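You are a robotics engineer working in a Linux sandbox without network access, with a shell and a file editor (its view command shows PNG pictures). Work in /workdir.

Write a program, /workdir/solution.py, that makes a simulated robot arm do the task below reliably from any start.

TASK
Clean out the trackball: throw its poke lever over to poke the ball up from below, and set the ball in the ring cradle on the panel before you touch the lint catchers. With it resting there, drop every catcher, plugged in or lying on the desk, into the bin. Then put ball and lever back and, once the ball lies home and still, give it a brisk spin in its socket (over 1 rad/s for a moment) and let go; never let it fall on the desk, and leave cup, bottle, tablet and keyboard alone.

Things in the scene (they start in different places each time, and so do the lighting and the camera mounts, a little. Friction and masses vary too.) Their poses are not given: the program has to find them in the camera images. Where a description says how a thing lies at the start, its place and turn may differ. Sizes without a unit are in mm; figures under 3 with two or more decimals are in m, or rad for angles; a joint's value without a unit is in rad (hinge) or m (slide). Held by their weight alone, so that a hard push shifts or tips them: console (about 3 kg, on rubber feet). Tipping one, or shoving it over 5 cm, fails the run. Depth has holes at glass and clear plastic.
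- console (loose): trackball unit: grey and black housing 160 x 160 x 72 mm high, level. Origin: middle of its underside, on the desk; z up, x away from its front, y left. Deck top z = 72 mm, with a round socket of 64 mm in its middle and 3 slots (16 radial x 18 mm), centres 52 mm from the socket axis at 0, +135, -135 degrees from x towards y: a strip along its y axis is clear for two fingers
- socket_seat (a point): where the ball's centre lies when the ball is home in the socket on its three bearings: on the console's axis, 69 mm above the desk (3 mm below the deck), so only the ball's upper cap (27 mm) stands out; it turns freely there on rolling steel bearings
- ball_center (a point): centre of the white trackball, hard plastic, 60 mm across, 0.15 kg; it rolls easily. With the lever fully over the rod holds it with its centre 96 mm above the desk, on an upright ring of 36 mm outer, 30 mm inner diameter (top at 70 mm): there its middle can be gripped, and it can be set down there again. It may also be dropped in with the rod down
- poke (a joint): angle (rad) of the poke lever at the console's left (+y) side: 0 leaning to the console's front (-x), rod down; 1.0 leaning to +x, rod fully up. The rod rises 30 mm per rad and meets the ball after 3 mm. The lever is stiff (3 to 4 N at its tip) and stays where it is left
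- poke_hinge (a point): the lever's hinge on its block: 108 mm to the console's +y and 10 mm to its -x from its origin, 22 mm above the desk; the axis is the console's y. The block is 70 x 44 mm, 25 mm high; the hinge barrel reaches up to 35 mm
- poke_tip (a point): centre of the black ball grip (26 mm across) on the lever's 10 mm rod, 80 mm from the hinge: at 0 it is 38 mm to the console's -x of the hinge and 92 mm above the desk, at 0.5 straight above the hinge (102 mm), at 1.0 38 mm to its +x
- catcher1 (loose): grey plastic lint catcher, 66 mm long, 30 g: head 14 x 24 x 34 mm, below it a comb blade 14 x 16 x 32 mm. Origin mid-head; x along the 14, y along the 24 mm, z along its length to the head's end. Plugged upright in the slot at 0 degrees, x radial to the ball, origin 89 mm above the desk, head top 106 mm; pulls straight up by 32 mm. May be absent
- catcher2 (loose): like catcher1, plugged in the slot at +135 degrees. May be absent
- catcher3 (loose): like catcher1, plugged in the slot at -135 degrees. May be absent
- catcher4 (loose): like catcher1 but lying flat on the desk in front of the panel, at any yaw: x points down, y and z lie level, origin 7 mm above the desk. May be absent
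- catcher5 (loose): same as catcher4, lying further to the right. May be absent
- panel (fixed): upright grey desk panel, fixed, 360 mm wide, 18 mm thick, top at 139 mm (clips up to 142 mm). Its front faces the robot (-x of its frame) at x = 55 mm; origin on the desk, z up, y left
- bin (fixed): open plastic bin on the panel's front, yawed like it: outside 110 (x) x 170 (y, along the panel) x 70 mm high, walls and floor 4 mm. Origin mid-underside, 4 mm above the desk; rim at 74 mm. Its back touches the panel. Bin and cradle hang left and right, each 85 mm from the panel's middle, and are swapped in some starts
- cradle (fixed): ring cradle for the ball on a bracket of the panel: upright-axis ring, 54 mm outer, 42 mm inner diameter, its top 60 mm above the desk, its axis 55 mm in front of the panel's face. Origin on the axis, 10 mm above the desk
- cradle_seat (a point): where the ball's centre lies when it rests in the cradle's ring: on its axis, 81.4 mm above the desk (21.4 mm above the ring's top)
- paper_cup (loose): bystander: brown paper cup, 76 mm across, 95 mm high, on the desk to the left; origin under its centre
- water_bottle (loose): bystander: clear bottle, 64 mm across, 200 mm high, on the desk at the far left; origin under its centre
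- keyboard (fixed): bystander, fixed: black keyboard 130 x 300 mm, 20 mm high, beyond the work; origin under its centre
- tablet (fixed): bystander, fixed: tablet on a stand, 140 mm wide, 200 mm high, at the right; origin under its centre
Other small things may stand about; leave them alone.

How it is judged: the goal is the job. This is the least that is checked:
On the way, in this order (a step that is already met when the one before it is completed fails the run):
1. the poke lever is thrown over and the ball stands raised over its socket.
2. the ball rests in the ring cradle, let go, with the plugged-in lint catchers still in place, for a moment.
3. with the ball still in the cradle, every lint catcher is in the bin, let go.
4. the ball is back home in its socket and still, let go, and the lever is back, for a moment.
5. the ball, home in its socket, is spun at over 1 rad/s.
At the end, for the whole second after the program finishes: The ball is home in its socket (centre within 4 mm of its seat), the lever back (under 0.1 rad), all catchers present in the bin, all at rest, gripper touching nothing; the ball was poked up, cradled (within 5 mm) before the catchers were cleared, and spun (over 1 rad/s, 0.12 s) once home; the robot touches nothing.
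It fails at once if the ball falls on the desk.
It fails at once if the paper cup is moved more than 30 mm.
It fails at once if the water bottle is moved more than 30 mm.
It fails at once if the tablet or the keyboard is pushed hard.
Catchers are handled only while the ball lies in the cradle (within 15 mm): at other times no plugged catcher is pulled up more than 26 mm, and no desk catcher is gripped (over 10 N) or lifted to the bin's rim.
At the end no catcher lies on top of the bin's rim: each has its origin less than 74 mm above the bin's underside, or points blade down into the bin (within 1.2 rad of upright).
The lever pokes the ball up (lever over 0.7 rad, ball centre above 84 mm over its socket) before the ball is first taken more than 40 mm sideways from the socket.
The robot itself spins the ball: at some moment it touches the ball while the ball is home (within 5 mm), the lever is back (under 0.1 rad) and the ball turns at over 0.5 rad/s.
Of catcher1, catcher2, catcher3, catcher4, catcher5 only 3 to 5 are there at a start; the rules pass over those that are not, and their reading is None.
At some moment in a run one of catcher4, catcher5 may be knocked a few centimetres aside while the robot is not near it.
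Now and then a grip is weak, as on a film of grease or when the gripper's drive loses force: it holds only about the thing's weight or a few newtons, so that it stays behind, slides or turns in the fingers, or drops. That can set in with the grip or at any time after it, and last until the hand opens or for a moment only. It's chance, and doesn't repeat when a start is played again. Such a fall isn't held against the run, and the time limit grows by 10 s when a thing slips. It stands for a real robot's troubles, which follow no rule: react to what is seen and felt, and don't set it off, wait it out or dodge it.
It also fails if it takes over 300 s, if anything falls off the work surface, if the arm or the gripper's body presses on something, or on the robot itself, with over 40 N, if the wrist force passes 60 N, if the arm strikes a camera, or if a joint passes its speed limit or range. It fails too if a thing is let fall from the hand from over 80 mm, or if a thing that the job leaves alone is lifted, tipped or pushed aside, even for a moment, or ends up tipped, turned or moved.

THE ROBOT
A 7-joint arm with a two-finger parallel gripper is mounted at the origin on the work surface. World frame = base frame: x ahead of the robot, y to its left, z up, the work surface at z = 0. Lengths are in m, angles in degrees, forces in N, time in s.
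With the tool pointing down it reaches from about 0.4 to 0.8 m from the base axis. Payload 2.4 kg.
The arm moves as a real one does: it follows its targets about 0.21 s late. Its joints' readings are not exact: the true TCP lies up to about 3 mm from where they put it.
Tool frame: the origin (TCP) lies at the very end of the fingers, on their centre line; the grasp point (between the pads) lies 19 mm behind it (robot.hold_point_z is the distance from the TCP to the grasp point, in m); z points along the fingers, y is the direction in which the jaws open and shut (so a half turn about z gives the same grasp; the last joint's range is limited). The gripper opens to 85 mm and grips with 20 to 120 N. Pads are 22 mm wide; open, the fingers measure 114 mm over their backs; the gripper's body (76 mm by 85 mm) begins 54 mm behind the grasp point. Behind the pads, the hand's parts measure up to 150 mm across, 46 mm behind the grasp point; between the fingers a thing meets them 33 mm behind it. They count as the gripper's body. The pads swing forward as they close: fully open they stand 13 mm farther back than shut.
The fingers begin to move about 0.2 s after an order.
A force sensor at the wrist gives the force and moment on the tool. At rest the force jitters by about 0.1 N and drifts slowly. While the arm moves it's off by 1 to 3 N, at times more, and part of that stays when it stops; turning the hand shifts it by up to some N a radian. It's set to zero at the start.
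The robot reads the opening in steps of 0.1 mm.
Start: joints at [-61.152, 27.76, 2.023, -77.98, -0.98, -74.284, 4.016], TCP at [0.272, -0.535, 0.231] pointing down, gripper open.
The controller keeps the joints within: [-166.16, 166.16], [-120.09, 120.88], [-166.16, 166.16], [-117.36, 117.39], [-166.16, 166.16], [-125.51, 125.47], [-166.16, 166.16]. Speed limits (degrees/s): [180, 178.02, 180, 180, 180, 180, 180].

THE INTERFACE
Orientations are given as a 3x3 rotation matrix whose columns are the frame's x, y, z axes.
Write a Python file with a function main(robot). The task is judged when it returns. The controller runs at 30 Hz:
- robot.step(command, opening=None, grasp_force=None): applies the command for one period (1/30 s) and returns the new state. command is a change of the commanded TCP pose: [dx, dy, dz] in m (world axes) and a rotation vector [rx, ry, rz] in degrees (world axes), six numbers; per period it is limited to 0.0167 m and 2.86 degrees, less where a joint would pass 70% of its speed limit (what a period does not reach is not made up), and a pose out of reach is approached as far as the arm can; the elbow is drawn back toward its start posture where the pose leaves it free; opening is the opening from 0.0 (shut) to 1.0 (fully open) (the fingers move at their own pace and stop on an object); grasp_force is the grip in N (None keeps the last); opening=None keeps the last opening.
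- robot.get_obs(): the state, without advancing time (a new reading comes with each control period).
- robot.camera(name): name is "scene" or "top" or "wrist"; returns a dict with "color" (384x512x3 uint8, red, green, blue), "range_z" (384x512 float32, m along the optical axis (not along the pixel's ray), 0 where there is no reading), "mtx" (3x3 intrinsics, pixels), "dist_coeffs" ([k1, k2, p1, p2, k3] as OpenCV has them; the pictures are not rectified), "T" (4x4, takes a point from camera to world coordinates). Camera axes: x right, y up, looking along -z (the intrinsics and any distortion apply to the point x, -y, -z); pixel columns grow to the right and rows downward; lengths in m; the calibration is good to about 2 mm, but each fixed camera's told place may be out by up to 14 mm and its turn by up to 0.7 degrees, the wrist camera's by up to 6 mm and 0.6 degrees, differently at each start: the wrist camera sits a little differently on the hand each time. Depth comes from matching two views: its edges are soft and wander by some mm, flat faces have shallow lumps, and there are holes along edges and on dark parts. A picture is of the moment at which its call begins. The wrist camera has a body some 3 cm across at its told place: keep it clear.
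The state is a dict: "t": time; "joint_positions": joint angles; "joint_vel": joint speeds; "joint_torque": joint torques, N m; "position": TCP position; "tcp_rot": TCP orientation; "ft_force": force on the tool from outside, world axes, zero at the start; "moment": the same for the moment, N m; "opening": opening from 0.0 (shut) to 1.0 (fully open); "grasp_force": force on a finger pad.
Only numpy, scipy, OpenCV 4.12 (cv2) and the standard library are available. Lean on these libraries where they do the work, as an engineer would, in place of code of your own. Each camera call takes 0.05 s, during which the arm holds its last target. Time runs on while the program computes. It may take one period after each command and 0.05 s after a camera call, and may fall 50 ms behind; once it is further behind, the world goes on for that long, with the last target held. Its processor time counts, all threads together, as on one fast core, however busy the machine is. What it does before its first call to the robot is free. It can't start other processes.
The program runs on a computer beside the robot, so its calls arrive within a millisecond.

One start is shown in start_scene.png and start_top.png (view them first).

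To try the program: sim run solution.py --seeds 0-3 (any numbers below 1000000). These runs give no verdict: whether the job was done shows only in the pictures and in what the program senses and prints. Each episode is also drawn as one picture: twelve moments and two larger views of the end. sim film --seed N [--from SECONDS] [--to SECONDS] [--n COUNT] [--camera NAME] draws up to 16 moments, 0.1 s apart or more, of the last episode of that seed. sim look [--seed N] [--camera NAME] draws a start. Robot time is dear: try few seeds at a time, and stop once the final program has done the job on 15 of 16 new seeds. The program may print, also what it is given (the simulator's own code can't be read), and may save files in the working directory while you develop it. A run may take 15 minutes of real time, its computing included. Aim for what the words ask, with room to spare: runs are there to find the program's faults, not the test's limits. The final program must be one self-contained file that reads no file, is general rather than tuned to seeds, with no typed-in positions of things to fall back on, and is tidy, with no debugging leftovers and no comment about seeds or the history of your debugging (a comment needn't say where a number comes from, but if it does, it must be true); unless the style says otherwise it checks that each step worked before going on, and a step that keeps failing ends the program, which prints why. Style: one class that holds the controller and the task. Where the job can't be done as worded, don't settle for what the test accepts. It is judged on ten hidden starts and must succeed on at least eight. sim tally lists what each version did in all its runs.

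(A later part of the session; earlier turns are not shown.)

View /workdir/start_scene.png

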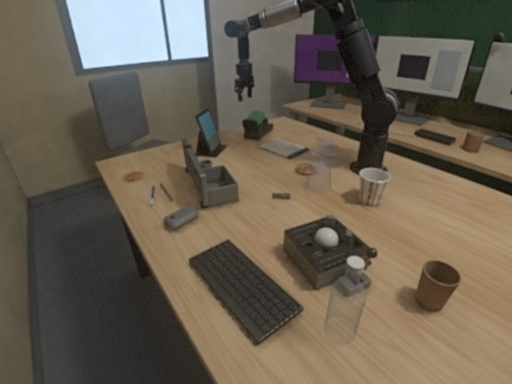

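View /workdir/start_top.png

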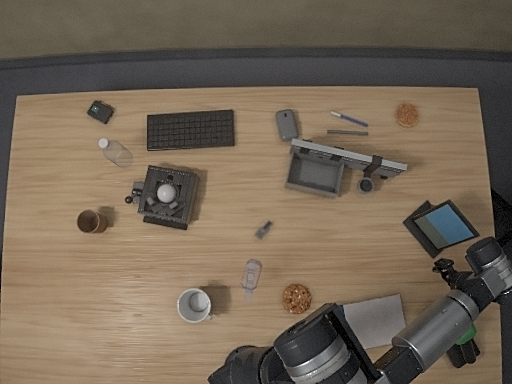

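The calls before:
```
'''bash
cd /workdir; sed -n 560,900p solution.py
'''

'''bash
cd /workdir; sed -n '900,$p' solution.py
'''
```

```text
            stands_in_bin = length < 0.045 and (np.abs(self.to_local(self.bin_frame, frame)) < BIN_HALF).all()
            if height > 0.0105 and least < area < 0.0034 and length < 0.14 and not stands_in_bin:
                pieces.append(piece)
        return pieces

    @staticmethod
    def outside_catcher(local):
        """How far points lie outside a lying catcher's outline; x runs from its middle towards the head."""
        along, across = np.moveaxis(local, -1, 0)
        return np.maximum(np.abs(along) - 0.033, np.abs(across) - np.where(along > -0.001, 0.012, 0.008))

    def fit_catcher(self, points, bare):
        """The frame at which a lying catcher covers the most of its points and the least bare ground."""
        pitch, half, middle = 0.0015, 80, points[:, :2].mean(axis=0)
        image = np.zeros((2 * half + 1, 2 * half + 1), np.float32)
        for group, value in ((bare, -1), (points, 1)):
            index = np.rint((group[:, :2] - middle) / pitch).astype(int)
            image[tuple(index[(np.abs(index) <= half).all(axis=1)].T + half)] = value
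        grid = pitch * (np.moveaxis(np.indices((59, 59)), 0, -1) - 29)

        def match(yaw):
            outside = self.outside_catcher(grid @ self.turn(yaw))
            inner = np.clip(-outside / 0.003, 0, 1).astype(np.float32)
            rim = np.clip(outside / 0.003, 0, 1).astype(np.float32) * (outside < 0.006)
            score = cv2.filter2D(image, -1, inner) - 0.5 * cv2.filter2D(np.maximum(image, 0), -1, rim)
            peak = np.array(np.unravel_index(score.argmax(), score.shape))
            return score.max(), *(middle + pitch * (peak - half)), yaw

        rough = max(map(match, np.radians(np.arange(0, 360, 8))))
        return np.array(max(map(match, rough[3] + np.radians(np.arange(-6, 7, 1.5))))[1:])

    # ------------------------------------------------------------------ survey

    def rough_console(self, points):
        """The console's frame from the top camera: the widest plateau at deck height, then its lever."""
        level = ndimage.binary_closing((points[..., 2] > 0.055) & (points[..., 2] < 0.115), iterations=2)
        inward = ndimage.distance_transform_edt(ndimage.binary_fill_holes(level))
        centre = np.nanmean(points[inward > 0.8 * inward.max()], axis=0)[:2]
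        near = points[self.distance(points, centre) < 0.16]

        def misfit(frame):
            local = self.to_local(frame, near)
            model = np.where((np.abs(local) < DECK_HALF).all(axis=1), DECK_Z, 0.0)
            model[(np.abs(local - HINGE[:2]) < [0.035, 0.022]).all(axis=1)] = 0.025
            model[self.distance(local, HINGE[:2] - [0.038, 0]) < KNOB_RADIUS] = 0.100
            return np.minimum(np.abs(near[:, 2] - model), 0.05).sum()

        frame = np.array([*centre, 0.0])
        for pitch in (0.006, 0.003, 0.001):
            frame = min((np.array([*frame[:2], yaw]) for yaw in np.radians(np.arange(-180, 180, 2))), key=misfit)
            frame = min((frame + [x, y, 0] for x, y in itertools.product(pitch * np.arange(-3, 4), repeat=2)),
                        key=misfit)
        return frame

    def rough_panel(self, points):
        """The panel's frame and the bin's side from the top camera."""
        edge = ndimage.binary_closing(np.abs(points[..., 2] - PANEL_Z) < 0.018, iterations=2)
        tops = [points[blob & (np.abs(points[..., 2] - PANEL_Z) < 0.018)] for blob in self.blobs(edge, 150)]
        fits = [self.rectangle(top) for top in tops]
        fits = [fit for fit in fits if abs(fit[1] - 2 * PANEL_HALF) < 0.04 and fit[2] < 0.06]
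        if not fits:
            raise RuntimeError("the panel is not in the top picture")
        frame = min(fits, key=lambda fit: fit[2])[0]
        frame[2] = self.wrap(frame[2] + np.pi / 2, np.pi)
        frame[:2] = self.to_world(frame, [-PANEL_FACE - PANEL_THICKNESS / 2, 0])
        local = self.to_local(frame, points[np.abs(points[..., 2] - 0.055) < 0.03])
        front = local[(np.abs(local[:, 0] + BIN_HALF[0]) < 0.018) & (np.abs(local[:, 1]) < 0.15), 1]
        return frame, 1 if np.count_nonzero(front > 0) > np.count_nonzero(front < 0) else -1

    def glass_points(self, top, scene):
        """Points on the clear things, which show as holes in the depth pictures.

        The bottle stands under its cap. Other glass may be wherever neither camera sees through.
        """
        def holes(picture):
            return ndimage.binary_opening(picture["range_z"] == 0, np.ones((5, 5)))

        solid, rotation, origin = self.unproject("top", top)
        unknown, found = np.zeros(solid.shape[:2], bool), []
        for blob in self.blobs(holes(top), 100):
            cap = solid[ndimage.binary_dilation(blob, iterations=14) & (np.abs(solid[..., 2] - BOTTLE_Z) < 0.02)]
            if len(cap) > 25 and self.rectangle(cap)[1] < 2 * BOTTLE_RADIUS:
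                disc = self.cells[self.distance(self.cells, np.median(cap, axis=0)) < BOTTLE_RADIUS]
                found.append(np.c_[disc, np.full(len(disc), BOTTLE_Z)])
            else:
                unknown |= ndimage.binary_dilation(blob)
        if unknown.any():
            rays = self.rays["top"][unknown] @ rotation.T
            levels = np.arange(0.0, GLASS_Z, 0.005)
            points = (origin + rays[:, None] * ((levels - origin[2]) / rays[:, 2:])[..., None]).reshape(-1, 3)
            _, rotation, origin = self.unproject("scene", scene)
            local = (points - origin) @ rotation * [1, -1, -1]
            pixels = cv2.projectPoints(local, np.zeros(3), np.zeros(3), scene["mtx"], scene["dist_coeffs"])[0]
            pixel = tuple(np.rint(np.clip(pixels[:, 0, ::-1], 0, np.subtract(unknown.shape, 1))).astype(int).T)
            clear = ndimage.binary_dilation(holes(scene), iterations=4)[pixel]
            found.append(points[clear | (scene["range_z"][pixel] < local[:, 2] - 0.05)])
        return np.vstack([np.zeros((0, 3)), *found])

    def map_scenery(self, points, glass):
        """Map what is to be left alone, from the top camera's points and those that may be glass."""
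        arm = ndimage.binary_dilation(points[..., 2] > 0.225, iterations=5)
        shift = np.array([*self.top_error, 0])
        solid = self.rasterize(points[ndimage.binary_opening(~arm & (points[..., 2] > 0.03))] + shift)
        level = cv2.medianBlur(np.nan_to_num(points[..., 2]).astype(np.float32), 5)
        slabs = ndimage.binary_opening((level > 0.006) & (level < 0.03), np.ones((16, 16)))
        slabs = ndimage.binary_dilation(slabs, iterations=2) & (points[..., 2] < 0.03)
        solid = np.maximum(solid, self.rasterize(points[slabs] + shift))
        solid[self.widen(self.work_heights(), 0.024) > 0] = 0
        self.scenery = self.widen(np.maximum(solid, self.rasterize(glass + shift)), 0.006)

    def calibrate_camera(self):
        """Find the wrist camera's place on the hand: the ball must look the same from three sides."""
        heading = np.arctan2(self.console[1], self.console[0])
        rows, seen = [], []
        for yaw in heading + np.radians([-75, 75, 0]):
            view = self.look(self.console, yaw, 0.19, back=0.0)
            ball = self.see_ball(view, self.socket_point(BALL_HOME_Z))
            if ball is None:
                raise RuntimeError("the ball is not in its socket")
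            rows.append(np.hstack([np.eye(2), -self.turn(yaw)]))
            seen.append(ball[:2])
        solution = np.linalg.lstsq(np.vstack(rows), np.hstack(seen), rcond=None)[0]
        self.console[:2], self.mount_error = solution[:2], solution[2:]

    def calibrate_height(self):
        """Find the error of the TCP's height by touching the deck beside the ball."""
        self.gap = 0.0
        self.travel(self.make_pose([*self.to_world(self.console, [0, -0.060]), 0], self.console[2]))
        self.set_gap(0.0)
        self.height_error += self.feel_down(DECK_Z) - DECK_Z
        self.pose[2] -= self.height_error
        self.move_z(TRAVEL_FLOOR)

    def feel_down(self, z):
        """Touch a surface expected at height z; returns the TCP's height at the touch."""
        self.move_z(z + 0.007, FAST * 0.7)
        self.settle()
        if self.move_z(z - 0.006, CREEP, touch=1.5):
            raise RuntimeError(f"nothing to touch at {self.tcp.round(3)}")
        return self.pose[2]

    def inspect_console(self, z=0.18):
        """Look at the console and update its frame, the lever's angle and the plugged catchers."""
        for rise in (0.0, 0.03, 0.06):
            view = self.look(self.to_world(self.console, [0, 0.03]), self.console[2], z + rise, back=0.035)
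            frame = self.see_console(view[1])
            if frame is None:
                continue
            self.console[2] = frame[2]
            if self.distance(frame, self.console) > 0.003:
                self.console = frame
            lever = self.see_lever(view[1])
            if lever is not None:
                self.lever, self.plugs = lever, self.see_plugs(view[1])
                return view
        raise RuntimeError("the console and its lever can't be made out")

    def inspect_panel(self):
        """Refine the panel's frame from its top edge and the cradle's ring."""
        points = self.look(self.cradle_seat, self.panel[2], 0.21, back=0.02)[1]
        local = self.to_local(self.panel, points)
        top = local[(np.abs(local[..., 0] - PANEL_FACE - PANEL_THICKNESS / 2) < 0.035)
                    & (np.abs(local[..., 1]) < PANEL_HALF) & (np.abs(points[..., 2] - PANEL_Z + 0.003) < 0.003)]
        ring = points[(self.distance(points, self.cradle_seat) < 0.05) & (np.abs(points[..., 2] - RING_Z) < 0.004)]
        if len(top) < 500 or len(ring) < 100:
            raise RuntimeError("the cradle can't be made out")
        strips = np.array_split(top[np.argsort(top[:, 1])], 30)
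        edge = np.array([[np.percentile(strip[:, 0], 3), strip[:, 1].mean()] for strip in strips])
        self.panel[2] -= np.arctan(theilslopes(edge[:, 0], edge[:, 1])[0])
        centre = least_squares(lambda c: self.distance(ring, c) - (RING_INNER + RING_OUTER) / 2,
                               np.median(ring[:, :2], axis=0), loss="cauchy", f_scale=0.003).x
        self.panel[:2] += centre - self.cradle_seat[:2]

    def survey(self):
        top, scene = self.robot.camera("top"), self.robot.camera("scene")
        points, glass = self.unproject("top", top)[0], self.glass_points(top, scene)
        self.console = self.rough_console(points)
        self.panel, self.bin_side = self.rough_panel(points)
        self.ball = self.socket_point(BALL_HOME_Z)
        self.map_scenery(points, glass)
        self.move_z(self.pose[2] + 0.03)
        rough = self.console[:2].copy()
        self.calibrate_camera()
        self.top_error = self.console[:2] - rough
        self.panel[:2] += self.top_error
        self.ball = self.socket_point(BALL_HOME_Z)
        self.map_scenery(points, glass)
        self.inspect_console()
        self.calibrate_height()
        self.inspect_panel()
        self.report(f"console {self.console.round(3)}, panel {self.panel.round(3)}, {len(self.plugs)} plugged in")

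    # ------------------------------------------------------------------ lever

    def push_lever(self, target):
        """Straddle the knob with the fingers and push it along its arc."""
        gap, sense = 2 * KNOB_RADIUS + 0.010, np.sign(target - self.lever)
        forward = np.array([np.cos(self.console[2]), np.sin(self.console[2]), 0])
        angles = np.linspace(self.lever, target, 7)
        # The pad rises faster than the climbing knob's skin, so that their friction helps the push.
        depths = np.interp(np.abs(angles - (1 - target)), [0, 0.5, 1], [0.016, 0.007, 0.010])
        options = []
        for side, lean in itertools.product((-1, 1), np.radians([0, 12, 24])):
            shape = self.make_pose([*self.console[:2], 0], self.console[2] + side * np.pi / 2, lean * forward[:2])
            along = self.orientation(shape).apply([0, 0, 1])
            poses = [self.make_pose(self.knob_centre(angle) + depth * along, shape[3], shape[4:])
                     for angle, depth in zip(angles, depths)]
            options.append((poses, gap, 0.005 * lean + 0.0005 * (side > 0)))
        plan = self.choose(options, self.clearance_map(self.scenery, self.knob_centre(0.5)))
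        if plan is None:
            raise RuntimeError("there is no room for the hand at the lever")
        poses = plan[0]
        self.gap = gap
        self.travel(poses[0])
        if self.lower(poses[0][2], near=0.03):
            slack = np.r_[sense * (self.width / 2 - KNOB_RADIUS) * forward, 0, 0, 0]
            if self.move(poses[:-1] + slack, SLOW * 0.8, touch=15.0):
                self.move(poses[-1] + slack, SLOW / 2, touch=6.0)
            self.move(self.pose - slack, SLOW)
            self.wait(0.2)
        self.lever = target
        self.move_z(TRAVEL_FLOOR)

    def set_lever(self, target, ball_z):
        """Bring the lever to its stop and check that the ball follows."""
        for _ in range(TRIES):
            self.push_lever(target)
            view = self.inspect_console()
            self.ball = self.see_ball(view, self.socket_point(ball_z))
            if abs(self.lever - target) < 0.06:
                if not self.ball_is_at(self.socket_point(ball_z)):
                    raise RuntimeError(f"the lever stands at {self.lever:.2f} but the ball is at {self.ball}")
                self.console[:2] = self.ball[:2]
                self.report(f"lever at {self.lever:.2f}, ball at {self.ball[2] * 1000:.0f} mm")
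                return
        raise RuntimeError(f"the lever stays at {self.lever:.2f}")

    # ------------------------------------------------------------------ ball

    def ball_sightings(self):
        """Places where the top camera shows something white, round and of the ball's height."""
        picture = self.robot.camera("top")
        points = self.unproject("top", picture)[0] + [*self.top_error, 0]
        colour = picture["color"]
        white = (self.greyness(colour) < 0.7) & (colour.min(axis=-1) > 110)
        white &= (points[..., 2] > 0.03) & (points[..., 2] < 0.14) & (self.scenery[self.cell_of(points)] < 0.08)
        sightings = []
        for blob in self.blobs(ndimage.binary_opening(ndimage.binary_closing(white), np.ones((5, 5))), 50):
            cap = points[blob & white]
            frame, length, width = self.rectangle(cap)
            if width > 0.025 and length < 0.075:
                sightings.append(np.array([*frame[:2], np.percentile(cap[:, 2], 85) - BALL_RADIUS]))
        return sightings

    def watch_ball(self, guess, yaw):
        """Look for the ball near the guess and follow it until it lies still; None if it is not there."""
        ball = self.see_ball(self.look(guess, yaw, guess[2] + 0.11), guess, 0.08)
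        for _ in range(30):
            if ball is None:
                break
            if self.distance(ball, self.tcp) > 0.05:
                view = self.look(ball, yaw, ball[2] + 0.11)
            else:
                self.wait(0.25)
                view = self.snap()
            before, ball = ball, self.see_ball(view, ball, 0.08)
            if ball is not None and np.linalg.norm(ball - before) < 0.0007:
                return ball
        return None

    def find_ball(self, guess, yaw):
        """Find the ball at rest: near the guess, or else wherever the top camera shows it."""
        self.ball = self.watch_ball(guess, yaw)
        for side in (-1, 1, -1):
            if self.ball is not None:
                return
            self.report("the ball is lost: searching")
            aside = self.turn(side * np.radians(55)) @ [0.48, 0]
            self.travel(self.make_pose([*aside, 0.26], side * np.radians(55)))
            for sighting in self.ball_sightings():
                if self.ball is None and 0.28 < np.hypot(*sighting[:2]) < 0.85:
                    self.ball = self.watch_ball(sighting, np.arctan2(sighting[1], sighting[0]))
        if self.ball is None:
            raise RuntimeError("the ball is lost or out of reach")

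    def pick_ball(self, yaw):
        """Grip the ball, from about the given yaw if there is room, and check that it comes along."""
        ball, self.ball = self.ball, None
        options = []
        leans = [(0.0, 0.0)] + [self.turn(way) @ [lean, 0] for lean in (0.25, 0.5) for way in np.arange(8) * np.pi / 4]
        for twist, lean, gap in itertools.product(np.radians(np.arange(-180, 180, 15)), leans, (0.078, 0.068)):
            pose = self.make_pose(ball, yaw + twist, lean)
            pose[:3] += self.orientation(pose).apply([0, 0, BALL_DEPTH])
            options.append(([pose], gap, 0.002 * abs(twist) + 0.008 * np.hypot(*lean) + 0.3 * (0.078 - gap)))
        plan = self.choose(options, self.clearance_map(self.obstacles(), ball))
        self.ball = ball
        if plan is None:
            raise RuntimeError(f"there is no room to grip the ball at {ball.round(3)}")
        (pose,), gap = plan
        self.gap = gap
        self.travel(pose)
        self.ball = None
        if self.lower(pose[2], near=0.025) and self.grip(0.053, 0.065):
            self.move_z(pose[2] + 0.012, SLOW)
            self.settle()
            if self.ball_sag() < 0.004 and self.state["grasp_force"] > GRIP_FORCE / 3:
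                return True
            self.report("the ball slips: setting it down again")
            if self.width > 0.053:
                self.move_z(pose[2], SLOW / 2, touch=2.5)
        self.set_gap(gap)
        return False

    def ball_sag(self):
        """How far the held ball lies from where it was gripped; infinite if it is not in the hand."""
        picture = self.robot.camera("wrist")
        points = self.unproject("wrist", picture)[0]
        held = self.tcp - self.orientation(self.pose).apply([0, 0, BALL_DEPTH])
        ball = self.see_ball((picture["color"], points), held, 0.03)
        return np.inf if ball is None or self.width < 0.053 else np.linalg.norm(ball - held)

    def carry_ball(self, seat, yaw):
        """Set the held ball down on its seat; returns whether it stayed in the hand that far."""
        def lost():
            return self.width < 0.050

        goal = self.make_pose(seat - [0, 0, BALL_DEPTH], yaw)
        kept = self.travel(goal, load=(BALL_RADIUS, 0.018), speed=CARRY, stop=lost)
        if kept:
            kept = self.move_z(goal[2] + 0.014, CARRY, stop=lost)
        if kept:
            self.settle()
            self.move_z(goal[2] - 0.002, CREEP * 1.5, touch=1.5, stop=lost)
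        else:
            self.report("the ball slipped out of the hand")
        self.set_gap(0.078)
        return kept

    def shift_ball(self, from_yaw, seat, yaw, name):
        """Bring the ball to a seat, and check that it lies there on its own."""
        for _ in range(TRIES + 1):
```

```text
        for _ in range(TRIES + 1):
            guess, look_yaw = self.ball, from_yaw
            if self.pick_ball(from_yaw):
                kept = self.carry_ball(seat, yaw)
                guess, look_yaw = (seat, yaw) if kept else (np.array([*self.tcp[:2], 0.06]), self.pose[3])
            self.move_z(max(TRAVEL_FLOOR, self.pose[2]))
            self.find_ball(guess, look_yaw)
            if self.ball_is_at(seat):
                self.report(f"the ball rests {name}")
                return
        raise RuntimeError(f"the ball does not come to rest {name}")

    def spin_ball(self):
        """Flick the ball's top with the shut fingers, so that it rolls under their ends."""
        forward = np.array([np.cos(self.console[2]), np.sin(self.console[2]), 0, 0, 0, 0])
        start = self.make_pose(self.ball + [0, 0, BALL_RADIUS], self.console[2]) - 0.008 * forward
        for attempt in range(TRIES):
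            self.gap = 0.0
            self.travel(start)
            self.set_gap(0.0)
            rest = self.wait(0.3)
            self.move_z(self.feel_down(start[2]) - 0.0007 * (attempt + 1), CREEP)
            self.settle()
            track = []

            def record():
                track.append([*self.tcp, *(self.state["ft_force"] - rest)])

            self.move(self.pose + 0.035 * forward, 0.09, stop=record)
            self.move(self.at_height(self.pose, TRAVEL_FLOOR), CARRY, stop=record)
            track = np.array(track)
            rates = np.linalg.norm(np.diff(track[:, :2], axis=0), axis=1) / PERIOD / BALL_RADIUS
            rolling = (track[1:, 5] > 1.0) & (np.abs(track[1:, 3:5] @ forward[:2]) < 0.5 * track[1:, 5])
            brisk = np.count_nonzero(rolling & (rates > 1.3)) * PERIOD
            if brisk > 0.15:
                self.report(f"ball spun: {brisk:.2f} s over 1.3 rad/s, at most {rates[rolling].max():.1f} rad/s")
                return
            self.report("the fingers did not roll the ball briskly")
        raise RuntimeError("the ball does not spin")

    # ------------------------------------------------------------------ catchers

    def inspect_bin(self):
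        """Map what lies in the bin and check that the ball is still cradled; returns the view."""
        frame = self.bin_frame
        view = self.look(self.to_world(frame, [0, -self.bin_side * 0.025]), frame[2], 0.21, back=0.07)
        points = view[1]
        inside = points[(np.abs(self.to_local(frame, points)) < BIN_HALF - 0.009).all(axis=-1)]
        self.bin_content = self.rasterize(inside[inside[:, 2] > BIN_FLOOR_Z + 0.006])
        self.ball = self.see_ball(view, self.cradle_seat)
        if not self.ball_is_at(self.cradle_seat, 0.006):
            self.find_ball(self.cradle_seat, frame[2])
        if not self.ball_is_at(self.cradle_seat, 0.006):
            self.shift_ball(frame[2], self.cradle_seat, frame[2], "in the cradle")
        return view

    def deliver(self, hang, centre):
        """Lower the held catcher into the emptiest part of the bin and let go; False if it is lost before.

        It reaches `hang` below the TCP, and its middle lies at `centre` along the tool's x.
        """
        def lost():
            return self.width < 0.006

        frame, gap = self.bin_frame, self.width + 0.012
        local = self.to_local(frame, self.cells)
        span = max(BIN_HALF[1] - BIN_WALL - gap / 2 - 0.028, 0)
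        half = [0.015 if hang > 0.03 else 0.040, gap / 2 + 0.016]
        spots = []
        for y in np.linspace(-span, span, 7):
            for x in ((-0.022, 0.003) if hang > 0.03 else (np.clip(-centre - 0.003, -0.014, 0.003),)):
                under = self.bin_content[(np.abs(local - [x, y]) < half).all(axis=-1)]
                spots.append((max(under.max(), BIN_FLOOR_Z) + under.mean() - 0.05 * abs(y), under.max(), x, y))
        _, pile, x, y = min(spots)
        z = max(max(pile, BIN_FLOOR_Z) + hang + 0.008, 0.042)
        goal = self.make_pose([*self.to_world(frame, [x, y]), z], frame[2])
        if not self.travel(goal, load=(0.045, 0.055), speed=FAST * 0.8, stop=lost):
            return False
        self.move_z(BIN_RIM_Z + max(hang, 0.030), FAST * 0.7)
        self.wait(0.15)
        self.move_z(z, SLOW, touch=5.0)
        self.set_gap(gap)
        self.move_z(TRAVEL_FLOOR + 0.02)
        return True

    def pick_plug(self, plug):
        """Pull a catcher out of its slot; returns how it hangs in the hand, or why it does not."""
        self.plugs = [other for other in self.plugs if other is not plug]
        z = PLUG_TOP_Z - 0.024
        options = [([self.make_pose([*plug[:2], z], plug[2] + quarter * np.pi / 2)],
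                    0.030 if quarter % 2 else 0.040,
                    0.003 * (1 - quarter % 2) + 0.0003 * abs(self.wrap(plug[2] + quarter * np.pi / 2 - self.panel[2])))
                   for quarter in range(4)]
        plan = self.choose(options, self.clearance_map(self.obstacles(), plug))
        if plan is None:
            return "no room for the hand at its slot"
        (pose,), self.gap = plan
        self.travel(pose)
        held = self.lower(z, near=0.028) and self.grip(0.008, 0.028)
        if held and self.move_z(z + 0.038, SLOW, touch=12.0) and self.width > 0.008:
            return z - PLUG_BOTTOM_Z, 0.0
        self.set_gap(plan[1])
        self.move_z(TRAVEL_FLOOR)
        self.inspect_console()
        return "it stayed in its slot"

    def examine(self, guess):
        """Look closely at a loose catcher: (its frame, its top, whether it lies, the heights around), or None."""
        if self.distance(guess, self.cradle_seat) < 0.075:
            places = [self.to_world([*self.cradle_seat[:2], self.panel[2]], [0, y]) for y in (-0.15, 0.0, 0.15)]
            views = [self.look(place, self.panel[2], 0.17, back=0.085) for place in places]
        else:
            views = [self.look(guess, self.panel[2], 0.16, back=0.08)]
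        for _ in range(2):
            pieces = [piece for view in views for piece in self.catcher_pieces(view)
                      if self.distance(piece, guess).min() < 0.06]
            if pieces:
                break
            views = [self.look(guess, self.panel[2], 0.22, back=0.03)]
        else:
            return None
        nearest = min(pieces, key=lambda piece: self.distance(piece.mean(axis=0), guess))
        frame, length, _ = self.rectangle(nearest)
        top = np.percentile(nearest[:, 2], 70)
        lies = length > 0.045 or top - self.work_heights(overhangs=False)[self.cell_of(frame)] < 0.04
        if lies:
            frame = self.fit_catcher(np.vstack([piece for piece in pieces if self.distance(piece, frame).min() < 0.05]),
                                     np.vstack([view[1][self.sort_points(view)[2]] for view in views]))
        heights = self.obstacles()
        known = self.widen(heights, 0.009)
        for _, points in views:
            others = ((points[..., 2] > known[self.cell_of(points)] + 0.007)
                      & (self.outside_catcher(self.to_local(frame, points)) > 0.005))
            heights = np.maximum(heights, self.rasterize(points[ndimage.binary_opening(others, iterations=2)]))
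        return frame, top, lies, heights

    def lift_options(self, frame, z, top, lies):
        """Square grips on a catcher near its middle: across it, or over its length."""
        holds = [(0, along, gap, cost + extra) for gap, cost in ((0.042, 0.0), (0.033, 0.002))
                 for along, extra in (((0.007, 0.0), (0.015, 0.001), (-0.015, 0.002)) if lies else ((0.0, 0.0),))]
        holds += [(np.pi / 2, 0.0, 0.080, 0.004)] * lies
        options = []
        for (twist, along, gap, cost), flip, nod, roll, skew in itertools.product(
                holds, (0, np.pi), (0, -0.17, 0.17, -0.35, 0.35, -0.5, 0.5), (0, -0.17, 0.17), (0, -0.25, 0.25)):
            yaw = frame[2] + twist + flip + skew
            height = z + max(0.0, 0.011 * abs(nod) + (gap / 2 + 0.010) * abs(roll) - 0.002)
            if height < top - 0.0045 and not (skew and (twist or gap < 0.04)):
                pose = self.make_pose([*self.to_world(frame, [along, 0]), height], yaw, self.turn(yaw) @ [roll, nod])
                options.append(([pose], gap, cost + 0.006 * abs(nod) + 0.02 * abs(roll) + 0.012 * abs(skew)
                                + 0.0003 * abs(pose[3] - self.panel[2])))
        return options

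    def any_grips(self, frame, outline, z):
        """Grips on any part of a lying catcher, with the hand turned and leaning any way: (pose, gap, cost)."""
        for way, along in itertools.product(np.radians(np.arange(0, 180, 12)),
                                            (0, -0.014, 0.014, -0.024, 0.024, -0.033, 0.033)):
            jaws = np.array([*self.to_world(frame, [along, 0]), frame[2] + way])
            local = self.to_local(jaws, outline)
            sides = local[np.abs(local[:, 0]) < 0.016, 1]
            gap = 0.004 * np.ceil((np.ptp(sides) + 0.010) / 0.004)
            skew = abs(self.wrap(way, np.pi))
            if gap > FULL_OPENING or 0.9 < skew < 1.4 or (skew > 1.4 and along):
                continue
            middle = (sides.min() + sides.max()) / 2
            for nod, roll, flip, shift in itertools.product((0, -0.17, 0.17, -0.35, 0.35, -0.55, 0.55),
                                                            (0, -0.15, 0.15), (0, np.pi),
                                                            (0, -0.012, 0.012) if skew > 1.4 else (0,)):
                rise = max(0.0, 0.011 * abs(nod) + (gap / 2 + 0.010) * abs(roll) - 0.002)
                if rise < 0.006:
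                    pose = self.make_pose([*self.to_world(jaws, [shift - 0.012 * nod, middle]), z + rise],
                                          jaws[2] + flip, self.turn(jaws[2]) @ [roll, nod])
                    yield pose, gap, (0.003 * abs(nod) + 0.01 * abs(roll) + 0.004 * np.sin(2 * skew)
                                      + 0.1 * abs(along) + 0.1 * abs(shift))

    def drag_options(self, frame, z, heights, room):
        """Ways to grip a lying catcher and draw it to a more open place: come down, grip, end of the drag."""
        grid = 0.002 * (np.moveaxis(np.indices((35, 13)), 0, -1).reshape(-1, 2) - [17, 6])
        outline = self.to_world(frame, grid[self.outside_catcher(grid) < 0])
        openness = np.minimum(ndimage.distance_transform_edt(heights < z + 0.004, sampling=CELL), 0.07)
        walls = (openness == 0) & ((self.distance(self.cells, self.cradle_seat) > BALL_RADIUS + CELL) | (heights < 0.05))
        drags = []
        for way, length in itertools.product(np.radians(np.arange(0, 360, 15)), (0.02, 0.04, 0.06)):
            drag = self.turn(way) @ [length, 0]
            gain = openness[self.cell_of(outline + drag)].mean() - openness[self.cell_of(outline)].mean()
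            scrape = max(walls[self.cell_of(outline + share * drag)].mean() for share in (0.5, 1))
            if gain > 0.005 and scrape < walls[self.cell_of(outline)].mean() + 0.05:
                drags.append((gain, np.r_[drag, 0, 0, 0, 0]))
        grips = [grip for grip in self.any_grips(frame, outline, z)
                 if self.clearance(room, grip[:1], grip[1], 0.02) > LEAST_CLEARANCE and self.reachable(grip[0])
                 and self.clearance(room, grip[:1], grip[1], 0.005) > LEAST_CLEARANCE]
        options = []
        for pose, gap, cost in sorted(grips, key=lambda grip: grip[2])[:40]:
            heading = np.array([np.cos(pose[3]), np.sin(pose[3]), 0, 0, 0, 0])
            nod = heading[:2] @ [pose[5], -pose[4]]
            for start, (gain, drag) in itertools.product({0.0, round(0.035 * nod, 3)}, drags):
                options.append(([pose + start * heading, pose, pose + drag / 2, pose + drag], gap,
                                cost + 0.05 * abs(start) - 0.15 * gain))
        return options

    def plan_loose(self, frame, top, lies, heights):
        """Plan to lift a catcher (one pose), or else to drag it (several)."""
        ground = np.median(self.work_heights(overhangs=False)[self.distance(self.cells, frame) < 0.015])
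        z = max(min(ground, top - 0.012) + 0.004, top - (0.012 if lies else 0.022))
        room = self.clearance_map(heights, frame)
        plan = self.choose(self.lift_options(frame, z, top, lies), room)
        if plan is None and lies:
            plan = self.choose(self.drag_options(frame, z, heights, room), room)
        return plan

    def pick_loose(self, guess):
        """Pick up the loose catcher near the guess; returns how it hangs in the hand, or why it does not."""
        for _ in range(TRIES):
            seen = self.examine(guess)
            if seen is None:
                return "nothing there"
            frame, top, lies, _ = seen
            plan = self.plan_loose(*seen)
            if plan is None:
                return f"no room for the hand at {frame[:2].round(3)}"
            poses, self.gap = plan
            self.travel(poses[0])
            if not self.lower(poses[0][2], near=top - poses[0][2] + 0.008, touch=4.0):
                self.move_z(self.pose[2] + 0.002, SLOW)
            poses[:, 2] = self.pose[2]
            held = (self.pose[2] < top - 0.003 and (len(poses) == 1 or self.move(poses[1], SLOW * 0.7, touch=5.0))
                    and self.grip(0.006, 0.072))
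            if held and len(poses) == 1:
                hang = 0.004 + 0.045 * np.hypot(*self.pose[4:]) if lies else 0.045
                return hang, self.to_local(self.pose[[0, 1, 3]], frame)[0]
            guess = frame[:2]
            if held:
                self.report("dragging a catcher into the open")
                self.move_z(self.pose[2] + 0.002, SLOW)
                self.wait(0.2)
                self.move(self.at_height(poses[-1], self.pose[2]), SLOW, touch=12.0)
                guess = guess + self.pose[:2] - poses[1][:2]
            self.set_gap(plan[1])
            if not held:
                self.move(self.at_height(poses[0], self.pose[2]), SLOW)
            self.move_z(TRAVEL_FLOOR)
        return "it can't be gripped"

    def search(self, places):
        """Where loose catchers are seen: around the bin, at the given places and on the console."""
        views = [self.inspect_bin()]
        views += [self.look(place, self.panel[2], 0.25, back=0.03) for place in places]
        views.append(self.inspect_console())
        found = []
        for piece in sorted((piece for view in views for piece in self.catcher_pieces(view)), key=len, reverse=True):
            if all(self.distance(piece, other).min() > 0.02 for other in found):
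                found.append(piece[:, :2].mean(axis=0))
        return found

    def bin_catcher(self, hold):
        """Deliver a held catcher and check that the bin's content has grown; returns the trouble, if any."""
        before = self.bin_volume
        kept = self.deliver(*hold)
        if not kept:
            self.search_places.append(self.tcp[:2])
        self.inspect_bin()
        gain = (self.bin_volume - before) * 1e6
        if gain < 5:
            return "it is not seen in the bin" if kept else "it slipped out of the hand"
        self.report(f"a catcher is in the bin ({gain:.0f} ml more)")
        return None

    def clear_catchers(self):
        """Bin catchers until a fresh search of the console and the desk finds none."""
        self.search_places = [self.to_world(self.panel, [-0.11, y]) for y in (-0.09, 0.11)]
        dismissed, failures = [], 0
        while True:
            loose = [place for place in self.search(self.search_places)
                     if all(self.distance(place, other) > 0.015 for other in dismissed)]
            if not loose and not self.plugs:
                return
            while loose or self.plugs:
                place = loose.pop() if loose else None
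                hold = self.pick_plug(self.plugs[0]) if place is None else self.pick_loose(place)
                trouble = hold if isinstance(hold, str) else self.bin_catcher(hold)
                if trouble == "nothing there":
                    dismissed.append(place)
                elif trouble:
                    failures += 1
                    if failures > TRIES + 1:
                        raise RuntimeError(f"a catcher can't be brought into the bin: {trouble}")
                    self.report(f"trouble with a catcher: {trouble}")

    # ------------------------------------------------------------------ the job

    def run(self):
        self.survey()
        self.set_lever(1.0, BALL_RAISED_Z)
        self.shift_ball(self.console[2], self.cradle_seat, self.panel[2], "in the cradle")
        self.clear_catchers()
        self.find_ball(self.cradle_seat, self.panel[2])
        self.shift_ball(self.panel[2], self.socket_point(BALL_RAISED_Z), self.console[2], "on the rod")
        self.set_lever(0.0, BALL_HOME_Z)
        self.wait(1.0)
        self.spin_ball()
        self.ball = self.see_ball(self.inspect_console(), self.socket_point(BALL_HOME_Z))
        if not self.ball_is_at(self.socket_point(BALL_HOME_Z)):
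            raise RuntimeError("the spin has unseated the ball")
        self.report("done")


def main(robot):
    cleaner = TrackballCleaner(robot)
    try:
        cleaner.run()
    except RuntimeError as error:
        cleaner.report(f"stopped: {error}")
```

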